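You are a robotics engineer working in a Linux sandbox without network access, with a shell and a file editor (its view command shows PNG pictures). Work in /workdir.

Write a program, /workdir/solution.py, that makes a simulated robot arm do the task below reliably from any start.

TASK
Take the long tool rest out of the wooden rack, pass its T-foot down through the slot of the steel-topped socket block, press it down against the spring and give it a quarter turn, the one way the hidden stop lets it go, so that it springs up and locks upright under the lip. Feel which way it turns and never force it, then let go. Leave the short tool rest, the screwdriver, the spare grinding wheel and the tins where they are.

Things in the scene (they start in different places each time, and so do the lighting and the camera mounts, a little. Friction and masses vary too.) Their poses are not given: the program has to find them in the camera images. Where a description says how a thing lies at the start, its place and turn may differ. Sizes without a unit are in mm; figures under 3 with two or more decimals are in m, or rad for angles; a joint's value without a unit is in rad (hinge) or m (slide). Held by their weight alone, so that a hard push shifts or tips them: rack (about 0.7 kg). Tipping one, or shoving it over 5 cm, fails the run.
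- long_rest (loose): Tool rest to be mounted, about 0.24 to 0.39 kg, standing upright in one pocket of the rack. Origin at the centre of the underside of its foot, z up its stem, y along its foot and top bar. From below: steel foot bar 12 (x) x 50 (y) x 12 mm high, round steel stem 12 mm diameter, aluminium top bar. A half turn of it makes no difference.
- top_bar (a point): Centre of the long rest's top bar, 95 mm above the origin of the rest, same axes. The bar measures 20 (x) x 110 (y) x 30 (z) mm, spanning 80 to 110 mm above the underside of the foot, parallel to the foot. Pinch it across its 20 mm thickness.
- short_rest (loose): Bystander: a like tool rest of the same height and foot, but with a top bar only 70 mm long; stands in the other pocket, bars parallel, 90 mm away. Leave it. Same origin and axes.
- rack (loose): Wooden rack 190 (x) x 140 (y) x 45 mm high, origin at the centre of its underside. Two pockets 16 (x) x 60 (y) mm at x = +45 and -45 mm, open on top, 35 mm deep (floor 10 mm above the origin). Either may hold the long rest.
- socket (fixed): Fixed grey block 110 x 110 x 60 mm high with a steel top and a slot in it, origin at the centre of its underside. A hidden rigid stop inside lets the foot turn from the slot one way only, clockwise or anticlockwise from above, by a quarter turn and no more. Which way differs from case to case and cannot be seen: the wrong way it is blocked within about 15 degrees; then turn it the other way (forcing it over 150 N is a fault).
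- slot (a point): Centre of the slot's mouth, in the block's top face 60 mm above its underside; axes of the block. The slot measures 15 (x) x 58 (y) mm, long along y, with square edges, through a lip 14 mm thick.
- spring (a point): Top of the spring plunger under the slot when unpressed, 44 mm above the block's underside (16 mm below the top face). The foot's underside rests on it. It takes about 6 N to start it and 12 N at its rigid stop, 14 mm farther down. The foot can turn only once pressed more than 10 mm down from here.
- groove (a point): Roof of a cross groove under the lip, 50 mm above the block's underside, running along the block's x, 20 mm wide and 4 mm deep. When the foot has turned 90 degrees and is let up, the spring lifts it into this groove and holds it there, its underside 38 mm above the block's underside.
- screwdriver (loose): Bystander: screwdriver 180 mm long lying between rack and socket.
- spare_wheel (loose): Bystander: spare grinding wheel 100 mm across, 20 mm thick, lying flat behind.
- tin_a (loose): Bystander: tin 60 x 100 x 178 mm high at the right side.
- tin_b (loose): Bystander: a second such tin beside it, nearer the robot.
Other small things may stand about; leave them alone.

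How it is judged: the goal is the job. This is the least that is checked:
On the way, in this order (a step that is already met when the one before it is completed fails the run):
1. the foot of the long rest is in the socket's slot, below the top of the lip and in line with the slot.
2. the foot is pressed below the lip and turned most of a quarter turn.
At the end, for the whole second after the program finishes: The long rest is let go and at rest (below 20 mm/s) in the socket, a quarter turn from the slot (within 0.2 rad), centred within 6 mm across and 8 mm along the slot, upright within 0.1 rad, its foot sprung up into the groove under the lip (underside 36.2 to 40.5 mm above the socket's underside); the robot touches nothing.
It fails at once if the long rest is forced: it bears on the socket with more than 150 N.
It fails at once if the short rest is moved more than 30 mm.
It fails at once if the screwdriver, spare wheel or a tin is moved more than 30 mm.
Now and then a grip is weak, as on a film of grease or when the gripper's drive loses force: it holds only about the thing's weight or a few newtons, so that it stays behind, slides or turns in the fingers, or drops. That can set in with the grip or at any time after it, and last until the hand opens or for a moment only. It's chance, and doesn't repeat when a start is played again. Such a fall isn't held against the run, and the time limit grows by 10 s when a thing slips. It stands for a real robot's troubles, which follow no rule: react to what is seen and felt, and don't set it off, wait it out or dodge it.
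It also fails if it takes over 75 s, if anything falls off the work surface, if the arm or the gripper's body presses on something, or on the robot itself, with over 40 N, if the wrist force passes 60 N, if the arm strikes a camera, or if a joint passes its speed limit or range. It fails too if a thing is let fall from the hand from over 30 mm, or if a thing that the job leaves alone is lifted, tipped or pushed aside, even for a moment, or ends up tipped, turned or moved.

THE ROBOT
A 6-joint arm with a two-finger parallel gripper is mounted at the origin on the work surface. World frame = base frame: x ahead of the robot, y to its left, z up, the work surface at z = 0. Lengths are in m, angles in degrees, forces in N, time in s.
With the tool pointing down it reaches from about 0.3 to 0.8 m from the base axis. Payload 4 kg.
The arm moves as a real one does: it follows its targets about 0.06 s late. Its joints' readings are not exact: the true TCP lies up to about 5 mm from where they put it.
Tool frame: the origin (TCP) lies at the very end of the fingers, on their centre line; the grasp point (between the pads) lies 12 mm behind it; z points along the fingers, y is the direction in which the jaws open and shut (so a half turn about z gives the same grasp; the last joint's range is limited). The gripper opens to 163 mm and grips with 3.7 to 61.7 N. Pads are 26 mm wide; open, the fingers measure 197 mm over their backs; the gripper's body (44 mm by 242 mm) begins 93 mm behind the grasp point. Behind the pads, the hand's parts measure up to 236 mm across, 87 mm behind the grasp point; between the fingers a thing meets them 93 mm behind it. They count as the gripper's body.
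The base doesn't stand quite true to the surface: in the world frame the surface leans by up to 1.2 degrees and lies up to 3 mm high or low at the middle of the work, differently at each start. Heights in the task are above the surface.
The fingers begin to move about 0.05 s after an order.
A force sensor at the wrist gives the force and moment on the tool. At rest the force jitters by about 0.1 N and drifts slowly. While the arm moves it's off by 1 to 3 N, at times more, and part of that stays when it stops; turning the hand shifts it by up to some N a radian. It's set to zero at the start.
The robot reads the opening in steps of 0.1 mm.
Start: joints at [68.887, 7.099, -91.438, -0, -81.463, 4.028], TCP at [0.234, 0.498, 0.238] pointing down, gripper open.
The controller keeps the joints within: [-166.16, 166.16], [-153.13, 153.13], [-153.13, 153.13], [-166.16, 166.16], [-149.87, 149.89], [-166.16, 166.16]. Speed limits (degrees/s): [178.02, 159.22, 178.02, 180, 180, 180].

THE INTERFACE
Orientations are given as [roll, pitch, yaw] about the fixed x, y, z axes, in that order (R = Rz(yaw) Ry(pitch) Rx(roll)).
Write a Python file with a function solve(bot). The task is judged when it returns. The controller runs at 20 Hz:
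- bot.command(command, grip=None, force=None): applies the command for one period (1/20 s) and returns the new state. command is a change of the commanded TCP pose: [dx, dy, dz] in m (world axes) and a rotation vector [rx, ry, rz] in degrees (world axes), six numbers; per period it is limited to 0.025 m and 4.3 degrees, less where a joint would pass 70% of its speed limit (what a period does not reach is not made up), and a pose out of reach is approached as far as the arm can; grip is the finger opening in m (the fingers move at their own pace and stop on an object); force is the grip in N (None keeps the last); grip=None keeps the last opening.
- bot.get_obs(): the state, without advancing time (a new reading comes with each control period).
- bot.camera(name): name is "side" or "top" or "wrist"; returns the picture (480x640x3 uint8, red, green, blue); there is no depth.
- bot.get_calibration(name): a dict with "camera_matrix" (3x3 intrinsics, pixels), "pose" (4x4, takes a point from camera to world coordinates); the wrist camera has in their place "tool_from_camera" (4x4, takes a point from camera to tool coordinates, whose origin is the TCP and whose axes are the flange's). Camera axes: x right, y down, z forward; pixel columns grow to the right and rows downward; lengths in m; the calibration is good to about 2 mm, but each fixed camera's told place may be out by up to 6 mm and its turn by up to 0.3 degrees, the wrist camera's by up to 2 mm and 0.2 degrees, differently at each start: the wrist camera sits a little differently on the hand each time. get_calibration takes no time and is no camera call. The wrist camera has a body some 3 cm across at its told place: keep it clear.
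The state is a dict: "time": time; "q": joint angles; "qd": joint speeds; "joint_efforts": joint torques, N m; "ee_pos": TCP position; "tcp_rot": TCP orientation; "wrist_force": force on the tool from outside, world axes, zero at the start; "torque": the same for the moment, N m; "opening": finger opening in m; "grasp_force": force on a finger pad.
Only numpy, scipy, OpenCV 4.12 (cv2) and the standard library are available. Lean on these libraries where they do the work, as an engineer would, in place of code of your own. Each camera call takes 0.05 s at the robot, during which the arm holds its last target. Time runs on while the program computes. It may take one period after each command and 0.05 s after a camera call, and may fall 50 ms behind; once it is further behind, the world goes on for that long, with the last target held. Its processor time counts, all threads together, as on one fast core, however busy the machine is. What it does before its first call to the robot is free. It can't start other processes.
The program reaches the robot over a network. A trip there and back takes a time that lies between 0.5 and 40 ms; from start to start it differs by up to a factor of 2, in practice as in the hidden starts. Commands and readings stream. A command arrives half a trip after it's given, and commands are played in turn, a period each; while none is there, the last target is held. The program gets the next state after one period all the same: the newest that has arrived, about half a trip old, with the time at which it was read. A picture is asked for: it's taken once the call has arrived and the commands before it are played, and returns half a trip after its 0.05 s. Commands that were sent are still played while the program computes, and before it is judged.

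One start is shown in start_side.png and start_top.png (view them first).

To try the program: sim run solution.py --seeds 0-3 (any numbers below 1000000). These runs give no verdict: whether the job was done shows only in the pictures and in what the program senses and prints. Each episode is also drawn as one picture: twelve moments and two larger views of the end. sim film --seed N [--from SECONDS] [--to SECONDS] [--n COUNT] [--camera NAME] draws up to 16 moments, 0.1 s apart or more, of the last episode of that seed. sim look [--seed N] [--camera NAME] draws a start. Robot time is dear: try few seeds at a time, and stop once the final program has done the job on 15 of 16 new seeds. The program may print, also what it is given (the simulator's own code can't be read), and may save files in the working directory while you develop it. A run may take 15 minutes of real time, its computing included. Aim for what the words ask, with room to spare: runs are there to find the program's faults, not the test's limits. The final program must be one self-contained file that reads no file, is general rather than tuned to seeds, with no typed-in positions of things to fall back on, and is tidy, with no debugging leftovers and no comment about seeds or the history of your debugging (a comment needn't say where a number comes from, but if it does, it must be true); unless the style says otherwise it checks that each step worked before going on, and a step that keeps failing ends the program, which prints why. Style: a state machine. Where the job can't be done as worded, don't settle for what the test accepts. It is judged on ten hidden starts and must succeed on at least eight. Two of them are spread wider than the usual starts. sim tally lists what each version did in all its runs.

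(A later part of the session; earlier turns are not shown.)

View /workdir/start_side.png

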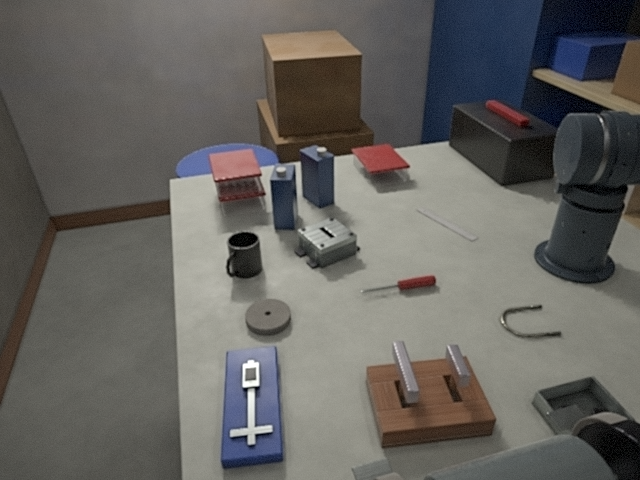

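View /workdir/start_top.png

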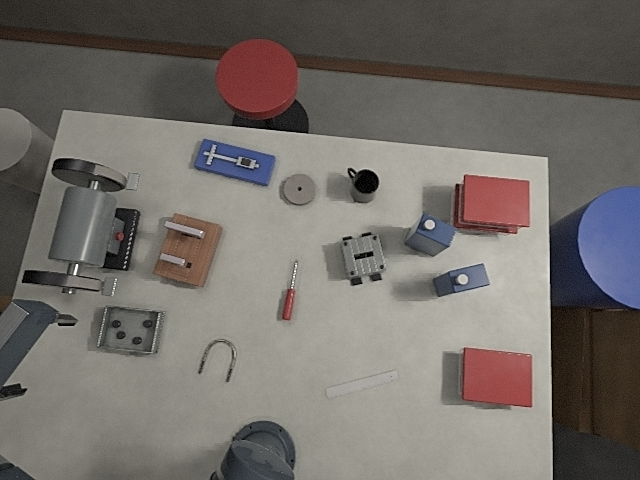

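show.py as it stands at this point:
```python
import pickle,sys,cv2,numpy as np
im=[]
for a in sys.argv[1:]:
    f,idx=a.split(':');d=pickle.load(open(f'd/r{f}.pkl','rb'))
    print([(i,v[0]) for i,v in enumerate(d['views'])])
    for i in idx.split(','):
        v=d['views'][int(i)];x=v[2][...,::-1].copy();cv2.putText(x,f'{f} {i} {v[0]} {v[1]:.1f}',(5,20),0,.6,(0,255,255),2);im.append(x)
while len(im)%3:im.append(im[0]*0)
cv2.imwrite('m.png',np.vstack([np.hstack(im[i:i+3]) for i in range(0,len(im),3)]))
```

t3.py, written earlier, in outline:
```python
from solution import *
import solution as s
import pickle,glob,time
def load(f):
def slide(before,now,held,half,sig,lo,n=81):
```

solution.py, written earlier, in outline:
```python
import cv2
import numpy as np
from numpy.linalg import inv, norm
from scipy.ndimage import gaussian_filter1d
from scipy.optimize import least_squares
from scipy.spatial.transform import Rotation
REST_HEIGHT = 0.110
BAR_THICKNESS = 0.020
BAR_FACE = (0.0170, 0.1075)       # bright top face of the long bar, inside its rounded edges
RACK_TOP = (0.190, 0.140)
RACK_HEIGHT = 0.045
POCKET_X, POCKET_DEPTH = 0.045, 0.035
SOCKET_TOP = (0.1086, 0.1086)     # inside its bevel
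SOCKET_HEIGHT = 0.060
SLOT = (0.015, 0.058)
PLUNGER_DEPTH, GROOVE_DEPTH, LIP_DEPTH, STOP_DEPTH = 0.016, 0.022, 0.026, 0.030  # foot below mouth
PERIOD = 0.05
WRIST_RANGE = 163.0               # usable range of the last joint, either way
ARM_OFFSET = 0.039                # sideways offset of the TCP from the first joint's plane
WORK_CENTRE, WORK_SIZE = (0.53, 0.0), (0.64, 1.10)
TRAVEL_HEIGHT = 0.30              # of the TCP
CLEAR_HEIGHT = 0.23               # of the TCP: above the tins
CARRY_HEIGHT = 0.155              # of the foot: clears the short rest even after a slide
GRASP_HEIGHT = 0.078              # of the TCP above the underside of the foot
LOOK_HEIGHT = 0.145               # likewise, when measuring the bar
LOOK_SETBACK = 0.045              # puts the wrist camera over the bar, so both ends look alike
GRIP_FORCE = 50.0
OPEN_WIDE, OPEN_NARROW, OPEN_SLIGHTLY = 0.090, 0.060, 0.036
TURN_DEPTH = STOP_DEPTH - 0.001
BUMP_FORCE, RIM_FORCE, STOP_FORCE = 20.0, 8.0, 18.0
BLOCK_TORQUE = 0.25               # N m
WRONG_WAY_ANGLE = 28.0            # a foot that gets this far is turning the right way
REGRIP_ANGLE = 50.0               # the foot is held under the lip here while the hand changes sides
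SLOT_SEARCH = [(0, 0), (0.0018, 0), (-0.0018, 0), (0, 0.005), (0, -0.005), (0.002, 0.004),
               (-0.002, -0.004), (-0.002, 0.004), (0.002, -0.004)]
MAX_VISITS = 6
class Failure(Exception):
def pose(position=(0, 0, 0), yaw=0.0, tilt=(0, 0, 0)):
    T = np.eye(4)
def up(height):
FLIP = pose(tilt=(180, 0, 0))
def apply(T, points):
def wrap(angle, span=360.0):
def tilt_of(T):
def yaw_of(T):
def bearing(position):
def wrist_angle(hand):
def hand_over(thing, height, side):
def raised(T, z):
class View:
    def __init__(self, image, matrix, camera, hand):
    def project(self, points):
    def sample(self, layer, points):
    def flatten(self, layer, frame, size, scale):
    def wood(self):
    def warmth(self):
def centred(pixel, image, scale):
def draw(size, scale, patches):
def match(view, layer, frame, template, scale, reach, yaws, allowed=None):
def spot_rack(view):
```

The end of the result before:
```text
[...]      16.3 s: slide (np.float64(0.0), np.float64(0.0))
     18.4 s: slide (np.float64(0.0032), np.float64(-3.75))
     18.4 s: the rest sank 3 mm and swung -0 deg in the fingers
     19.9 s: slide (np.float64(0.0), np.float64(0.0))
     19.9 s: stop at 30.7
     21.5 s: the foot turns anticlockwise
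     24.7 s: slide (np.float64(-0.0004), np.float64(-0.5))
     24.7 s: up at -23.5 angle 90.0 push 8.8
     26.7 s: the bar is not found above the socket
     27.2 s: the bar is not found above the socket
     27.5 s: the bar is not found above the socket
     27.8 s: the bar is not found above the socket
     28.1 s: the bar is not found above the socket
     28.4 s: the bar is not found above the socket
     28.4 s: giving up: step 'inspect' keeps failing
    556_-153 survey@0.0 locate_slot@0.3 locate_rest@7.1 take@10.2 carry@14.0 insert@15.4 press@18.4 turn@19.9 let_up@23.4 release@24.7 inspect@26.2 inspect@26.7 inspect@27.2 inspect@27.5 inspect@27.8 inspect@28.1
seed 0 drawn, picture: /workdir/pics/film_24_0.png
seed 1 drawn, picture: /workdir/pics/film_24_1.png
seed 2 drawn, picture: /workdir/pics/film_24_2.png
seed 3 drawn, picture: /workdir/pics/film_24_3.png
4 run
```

```bash
cd /workdir; cat > lg.py <<'E'
import pickle,sys,numpy as np
from solution import *
np.set_printoptions(precision=2,suppress=True,linewidth=200)
d=pickle.load(open(f'd/r{sys.argv[1]}.pkl','rb'));S=inv(d['slot']);k=int(sys.argv[4]) if len(sys.argv)>4 else 1
for o in d['log'][::k]:
  if float(sys.argv[2])<=o['time']<=float(sys.argv[3]):
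    H=pose(o['ee_pos'],tilt=Rotation.from_euler('xyz',o['tcp_rot'],degrees=True).as_rotvec(degrees=True))
    g=S@o['goal']@d['held'];f=S@H@d['held']
    print(f"{o['time']:.2f} {o['st']:8}",g[:3,3]*1000,f[:3,3]*1000,f"{yaw_of(f):.1f}",S[:3,:3]@o['wrist_force'],S[:3,:3]@o['torque'],f"{o['opening']*1000:.1f} {o['grasp_force']:.0f}")
E
python3 lg.py 476_109 18.5 20; python3 show.py 476_109:7,8,9 465_-332:7,8,-1 556_-153:9,10,-1 615_115:4,6,8
```

View /workdir/m.png

```text
18.50 insert   [-0.1  -1.07  3.2 ] [-0.   -0.55  4.5 ] -0.0 [-0.09  0.86 -2.74] [0.21 0.01 0.01] 19.8 50
18.55 insert   [-0.1  -0.98  2.4 ] [ 0.13 -0.62  3.72] -0.0 [-0.18  0.51 -3.08] [0.2 0.  0. ] 19.8 50
18.60 insert   [-0.1 -0.9  1.6] [ 0.2  -0.6   2.94] -0.0 [ 0.05  0.11 -2.84] [0.22 0.01 0.01] 19.8 50
18.65 insert   [-0.12 -0.81  0.8 ] [ 0.22 -0.58  2.13] -0.0 [ 0.12  0.17 -2.25] [ 0.2  0.  -0. ] 19.8 50
18.70 insert   [-0.15 -0.72  0.  ] [ 0.23 -0.56  1.32] -0.1 [ 0.36 -0.35 -1.91] [ 0.2   0.01 -0.  ] 19.8 50
18.75 insert   [-0.18 -0.63 -0.8 ] [ 0.23 -0.55  0.51] -0.1 [ 0.21  0.3  -2.41] [ 0.21 -0.    0.01] 19.8 50
18.80 insert   [-0.21 -0.54 -1.6 ] [ 0.23 -0.55 -0.3 ] -0.1 [ 0.29  0.42 -2.12] [0.21 0.01 0.  ] 19.8 50
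18.85 insert   [-0.25 -0.46 -2.4 ] [ 0.23 -0.55 -1.11] -0.1 [ 0.44  0.43 -2.54] [0.21 0.   0.01] 19.8 50
18.90 insert   [-0.28 -0.38 -3.2 ] [ 0.23 -0.54 -1.91] -0.1 [ 0.18  0.2  -2.67] [ 0.21 -0.    0.01] 19.8 50
18.95 insert   [-0.32 -0.3  -4.  ] [ 0.24 -0.53 -2.71] -0.1 [ 0.06  0.59 -2.59] [0.21 0.   0.  ] 19.8 50
19.00 insert   [-0.35 -0.22 -4.8 ] [ 0.25 -0.52 -3.5 ] -0.1 [ 0.02  0.28 -2.98] [ 0.2  -0.    0.01] 19.8 50
19.05 insert   [-0.39 -0.14 -5.6 ] [ 0.25 -0.48 -4.3 ] -0.1 [-0.32 -0.15 -2.7 ] [ 0.2 -0.   0. ] 19.8 50
19.10 insert   [-0.43 -0.06 -6.4 ] [ 0.15 -0.34 -5.12] -0.1 [ 0.21 -0.16 -2.55] [ 0.2  -0.01  0.01] 19.8 50
19.15 insert   [-0.46  0.01 -7.2 ] [ 0.02 -0.11 -5.93] -0.1 [ 0.2  -0.05 -2.28] [ 0.21 -0.    0.01] 19.8 50
19.20 insert   [-0.49  0.07 -8.  ] [ 0.14  0.07 -6.41] -0.1 [-1.77  1.96  9.98] [ 0.01  0.44 -0.09] 19.8 50
19.25 insert   [-0.49  0.08 -8.8 ] [ 0.2   0.26 -6.57] -0.0 [-2.49  1.9  14.16] [-0.32  0.69 -0.16] 19.8 50
19.30 insert   [-0.49  0.08 -8.8 ] [ 0.21  0.34 -6.62] -0.0 [-2.48  1.62 14.76] [-0.49  0.74 -0.17] 19.8 50
19.35 insert   [-0.49  0.08 -8.8 ] [ 0.19  0.36 -6.62] -0.0 [-2.54  1.1  14.13] [-0.54  0.72 -0.17] 19.8 50
19.48 insert   [-0.49  0.08 -8.8 ] [ 0.2   0.36 -6.61] -0.0 [-2.71  1.34 14.04] [-0.54  0.73 -0.17] 19.8 50
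19.53 insert   [-0.3   0.08 -6.73] [ 0.19  0.36 -6.62] -0.0 [-2.23  1.44 13.94] [-0.53  0.72 -0.17] 19.8 50
19.58 insert   [ 0.27  0.06 -0.53] [-0.6  -0.33 -6.08] -0.0 [-0.01  0.06 -4.79] [ 0.27 -0.03  0.01] 19.8 50
19.63 insert   [1.04 0.03 7.73] [-1.88 -1.6  -2.52] 0.1 [ 7.19 -1.86 -6.17] [ 0.18 -1.92  0.24] 19.8 50
19.68 insert   [ 1.61  0.01 13.93] [-1.87 -1.6   4.38] 0.1 [-0.68 -1.92 -2.98] [ 0.09  0.16 -0.03] 19.8 50
19.73 insert   [1.05 0.03 7.87] [ 0.48  0.39 10.24] 0.1 [-0.07  0.28  1.35] [ 0.2  -0.03  0.01] 19.8 50
19.78 insert   [0.49 0.05 1.81] [ 3.07  2.68 10.17] 0.2 [ 0.15 -0.49 -0.93] [ 0.19 -0.01  0.  ] 19.8 50
19.83 insert   [-0.07  0.07 -4.25] [4.35 3.88 6.  ] 0.1 [ 0.92 -0.32 -1.28] [ 0.24 -0.06  0.02] 19.8 50
[(0, 'survey'), (1, 'locate_slot'), (2, 'locate_slot'), (3, 'locate_rest'), (4, 'locate_rest'), (5, 'take'), (6, 'take'), (7, 'take'), (8, 'carry'), (9, 'insert'), (10, 'insert')]
[(0, 'survey'), (1, 'locate_slot'), (2, 'locate_slot'), (3, 'locate_rest'), (4, 'locate_rest'), (5, 'take'), (6, 'take'), (7, 'take'), (8, 'carry'), (9, 'insert'), (10, 'insert'), (11, 'press'), (12, 'turn'), (13, 'let_up'), (14, 'inspect'), (15, 'inspect'), (16, 'inspect'), (17, 'inspect')]
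[(0, 'survey'), (1, 'locate_slot'), (2, 'locate_slot'), (3, 'locate_rest'), (4, 'locate_rest'), (5, 'take'), (6, 'take'), (7, 'take'), (8, 'carry'), (9, 'insert'), (10, 'insert'), (11, 'press'), (12, 'turn'), (13, 'let_up'), (14, 'inspect'), (15, 'inspect'), (16, 'inspect'), (17, 'inspect'), (18, 'inspect'), (19, 'inspect')]
[(0, 'survey'), (1, 'locate_slot'), (2, 'locate_slot'), (3, 'locate_rest'), (4, 'locate_rest'), (5, 'locate_rest'), (6, 'locate_rest'), (7, 'locate_rest'), (8, 'locate_rest'), (9, 'take'), (10, 'take'), (11, 'take'), (12, 'carry'), (13, 'insert'), (14, 'insert'), (15, 'press'), (16, 'turn'), (17, 'let_up'), (18, 'inspect')]
```

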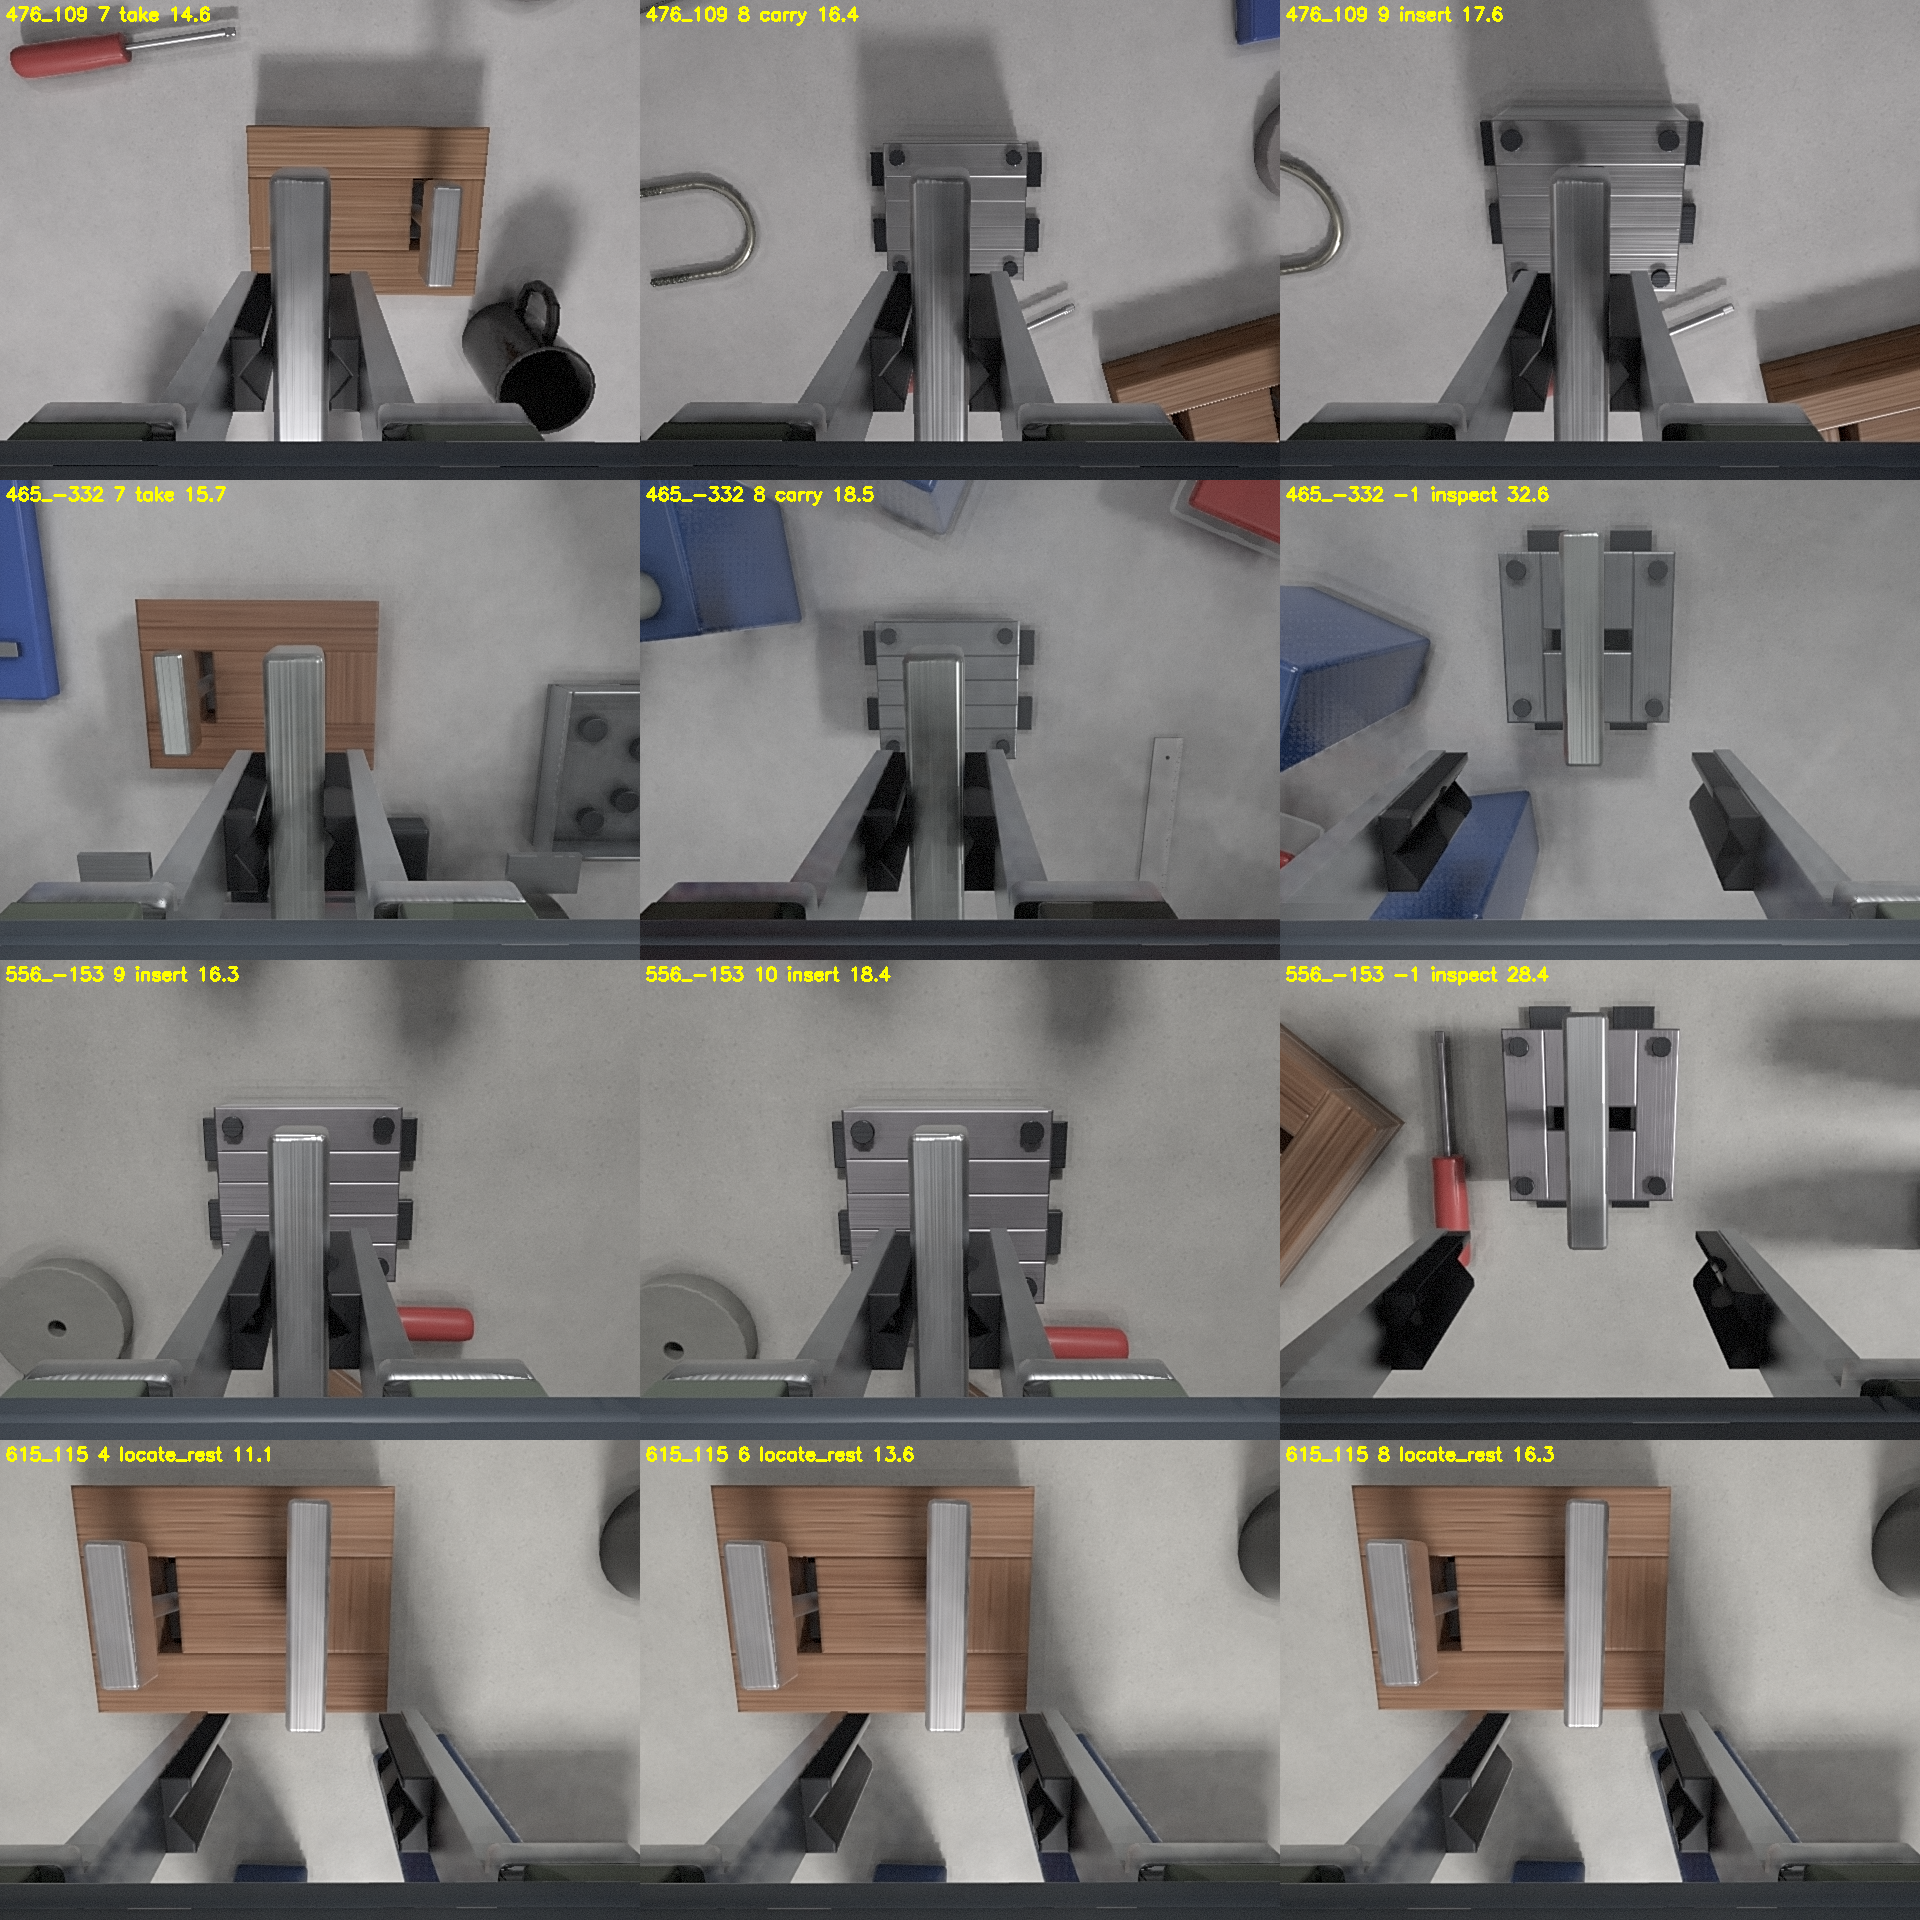

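```bash
cd /workdir; cat > t4.py <<'E'
from t3 import *
def sink(before,now,held,mode,half,sig,lo,shift,along):
    along = np.array(along) * np.sign(held[0, 1]);n=int(2*half/.0002)+1
    sinks = np.arange(-60,61)*.0005
    def marks(view, sinks,pad):
        y, z, dy, x = np.meshgrid(along, REST_HEIGHT - sinks, (-.003,0,.003),np.linspace(-half-pad*.0002,half+pad*.0002, n+2*pad), indexing="ij")
        p = view.sample(view.grey, apply(view.hand @ held, np.stack((x, y + dy, z), -1))).mean(2)
        if mode=='abs': p=np.sqrt(abs(gaussian_filter1d(p,lo/.0002,order=1,mode='nearest'))+.002)
        elif mode=='grad': p=gaussian_filter1d(p,lo/.0002,order=1,mode='nearest');p=p/np.sqrt(abs(p)+.01)
        p=p-gaussian_filter1d(p, sig/.0002, mode="nearest")
        p=np.lib.stride_tricks.sliding_window_view(p,n,-1)
        return p / (norm(p, axis=-1, keepdims=True) + 1e-9)
    sc=(marks(now, sinks,shift) * marks(before, np.zeros(1),0)).sum(-1).mean(0).max(-1)
    j=sc.argmax();return sinks[j]*1000,sc[j]*10,(sc[j]-sc[abs(sinks-sinks[j])>.008].max())*100
held=pose((0,0,.078))@inv(hand_over(np.eye(4),0,-1))
near=[];far=[]
for f in ('476_109','465_-332','556_-153','615_115','580_313'):
    d,V=load(f);st=[v[0] for v in d['views']];I=[i for i,s in enumerate(st) if s in('take','carry','insert','press','turn','let_up')]
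    for a,b in zip(I,I[1:]):(far if st[b] in('carry','turn') or (f=='580_313' and st[b]=='let_up') else near).append((V[a],V[b]))
A=np.arange(-.025,.046,.01)
for par in(('raw',.009,.0012,0,0,A),('raw',.009,.0012,0,2,A),('abs',.011,.002,.0003,0,A),('abs',.011,.002,.0003,2,A),('abs',.011,.003,.0002,1,A),('grad',.011,.003,.0003,0,A),('grad',.011,.003,.0003,2,A),('grad',.008,.003,.0003,2,A)):
    print(par[:5])
    for S in(near,far):
        r=np.array([sink(a,b,held,*par) for a,b in S]).T
        if S is near:print(' near',abs(r[0]).max(),r[1].min().round(1),r[2].min().round(1))
        else:print(r)
E
python3 t4.py
cat > t5.py <<'E'
from t3 import *
for f,idx in(('615_115',(4,6,8,18)),('465_-332',(4,14)),('556_-153',(4,14)),('476_109',(4,))):
    d,V=load(f)
    for i in idx:
        v=V[i]
        g=v.hand@pose((LOOK_SETBACK,0,0))@FLIP@pose((0,0,-LOOK_HEIGHT),90)
        if i>10:g=d['slot']@pose((0,0,-GROOVE_DEPTH),90)
        scale, (width, length) = 0.0006, BAR_FACE
        template = draw((width + 0.006, length + 0.006), scale,[((0, 0), (width + 0.004, length + 0.004), -1), ((0, 0), BAR_FACE, 1)])
        score, face = match(v, v.grey, g @ up(REST_HEIGHT), template, scale, (.012,.01), range(-6,7,2))
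        face, _, support = BAR_EDGES.fit([v], [v.grey], face, (0.003, 0.003, 1e-5, 0, 0, 3, 0, 0),(0.004, 0.0025, 0.002))
        px,real=BAR_EDGES.find_edges(v,v.grey,face,.004)
        print(f,i,round(score,2),round(support,1),(inv(g)@face)[:3,3]*1000,BAR_EDGES.distances(v,face,px))
E
python3 t5.py
```

```text
('raw', 0.009, 0.0012, 0, 0)
 near 2.5 9.1 21.5
[[ -2.5   0.  -30.   -1.   -1.   -1.5  19.    0.    1.5]
 [  6.4   4.3   1.9   8.6   4.7   7.9   5.1   9.    4.4]
 [  4.7  25.5   4.   37.7  26.2  33.3   2.4  44.1  31.4]]
('raw', 0.009, 0.0012, 0, 2)
 near 5.0 9.0 16.3
[[-3.5 -0.5  6.  -1.  -5.  -4.5 24.   0.   3.5]
 [ 6.9  4.7  3.4  8.6  6.5  7.5  7.   9.   5.4]
 [ 6.1 32.6 15.2 34.  26.2 19.  18.1 28.9 10.8]]
('abs', 0.011, 0.002, 0.0003, 0)
 near 2.5 8.4 24.2
[[ 0.   0.   1.5 -0.5 -0.5 -0.5 -1.   0.   0. ]
 [ 6.4  4.4  4.3  7.1  5.6  5.9  4.4  7.8  6. ]
 [25.  17.3 12.3 42.5 23.3 25.8 16.7 44.7 40.7]]
('abs', 0.011, 0.002, 0.0003, 2)
 near 1.5 8.4 26.0
[[ 0.   0.  -1.  -1.  -1.   0.   0.5  0.   0. ]
 [ 6.4  4.4  4.4  7.   5.5  5.9  4.7  7.8  6. ]
 [26.4 17.8 11.8 41.2 22.7 14.3 13.2 38.1 38. ]]
('abs', 0.011, 0.003, 0.0002, 1)
 near 2.5 8.3 23.8
[[-0.5  0.   0.5 -0.5 -1.5  0.  -1.   0.   0. ]
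 [ 6.5  4.5  4.5  7.3  5.7  6.2  4.8  7.9  6. ]
 [23.1 17.2 12.5 37.3 19.8 20.7 12.2 39.5 32.1]]
('grad', 0.011, 0.003, 0.0003, 0)
 near 3.0 8.7 32.7
[[-2.5  0.   0.5 -1.  -1.  -0.5 -6.5  0.   1.5]
 [ 6.6  4.7  4.   8.1  4.6  8.   3.7  8.9  4.3]
 [19.  21.2 26.9 47.  30.8 34.2  6.6 60.4 37.9]]
('grad', 0.011, 0.003, 0.0003, 2)
 near 2.5 8.5 27.3
[[-2.5 -0.5  0.5 -1.  -3.5 -0.5 -0.5 -2.5  3.5]
 [ 6.7  4.8  3.9  7.9  4.8  7.8  4.   9.   4.7]
 [18.5 24.2 27.3 28.8 27.3 18.   2.7 30.5 20.6]]
('grad', 0.008, 0.003, 0.0003, 2)
 near 4.500000000000001 7.8 15.0
[[ 26.5  -0.5   6.5  -1.   -5.5  -4.  -11.    0.    2. ]
 [  6.    3.3   0.3   6.6   6.2   7.9   4.    8.9   2.2]
 [ 10.8  11.7   0.9  20.4  20.3  16.5   4.5  37.    0.6]]
615_115 4 0.66 0.5 [  0.3   1.8 110. ] [ 4.6 -0.5 -0.4 -0.9 -0.9  3.5  3.4  3.4  3.4  3.4  3.3  2.9  0.4  0.4 -0.  -0.  -0.  -0.  -0.4 -0.  -0.  -0.  -0.5 -0.5  0.   0.   0.4  5.4  4.9  0.5]
615_115 6 0.66 0.5 [  0.4   1.7 110. ] [ 0.   0.  -0.4 -0.9 -0.9  3.5  3.4  3.8  3.4  3.4  3.3  2.9  0.4  0.4 -0.  -0.  -0.4 -0.  -0.  -0.  -0.4 -0.  -0.5 -0.5  0.   0.4  0.4  5.9  5.4  5.4]
615_115 8 0.66 0.0 [  1.5   3.8 110. ] [ 0.5  0.   0.   0.   0.   3.9  4.3  4.3  4.2  4.2  4.1  3.7  0.4 -0.  -0.  -0.  -0.  -0.4 -0.  -0.   0.4  0.4 -0.  -0.  -3.4  2.7 -6.8  0.5  0.   0. ]
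615_115 18 0.51 1.0 [  1.1   0.1 110. ] [ 0.4  0.4  0.4  0.4  0.   0.4 -4.8 -5.2  0.   0.   0.  -6.8 -0.9  1.8  1.8  1.3 -1.7 -1.7  1.3  1.3  1.3  0.8  0.4  0.8  1.   0.5  0.   3.1  3.1  3.1]
465_-332 4 0.67 1.0 [ -1.5  -0.7 110. ] [-1.4 -1.4 -1.3 -1.8 -1.3 -1.3 -1.3 -0.9 -0.8 -1.3 -1.2 -0.8 -0.8 -0.4 -0.8 -0.8 -0.4 -0.4 -0.9 -0.4 -0.4 -0.5 -0.5  0.   2.3  2.3  2.3  0.5  0.   4.9]
465_-332 14 0.59 0.5 [  0.8  -0.6 110. ] [ 3.7  4.1  4.2  4.2  4.7  4.3 -1.7 -1.3  4.   4.5 -0.9 -7.8 -5.5  0.  -0.4 -0.4 -4.8 -5.2 -0.4 -0.4 -0.4  0.   0.   0.4 -0.5  0.   0.5  2.7  2.7  2.7]
556_-153 4 0.81 0.0 [  0.3  -2.5 110. ] [ 2.3  2.7  2.3  2.7  2.7  2.6  2.6  2.6  2.6  2.5  2.5  2.5  0.4 -0.  -0.  -0.  -0.   0.4 -0.  -0.   0.4 -0.  -0.  -0.   0.4  0.4  0.   7.9  4.5  5. ]
556_-153 14 0.42 0.0 [ -0.6 -10.2 110. ] [ 4.6  0.5  0.5  0.4  0.   0.  -4.8  0.4  0.   0.4  0.4  0.4  0.   0.   0.4  0.9  0.9 -3.  -2.6  0.9  0.9  0.9 -2.7 -6.9  7.1  0.4 -1.6 -3.  -3.5 -2. ]
476_109 4 0.52 0.6 [  1.7  -2.1 110. ] [ 2.8  2.7  2.3  2.7  2.6  2.6  3.5  3.   3.   2.9  2.9  2.9  0.4  0.4 -0.  -0.  -0.  -0.  -0.  -0.   0.4  0.5  0.5 -0.  -0.4 -0.4  0.4  0.   4.9  4.9]
```

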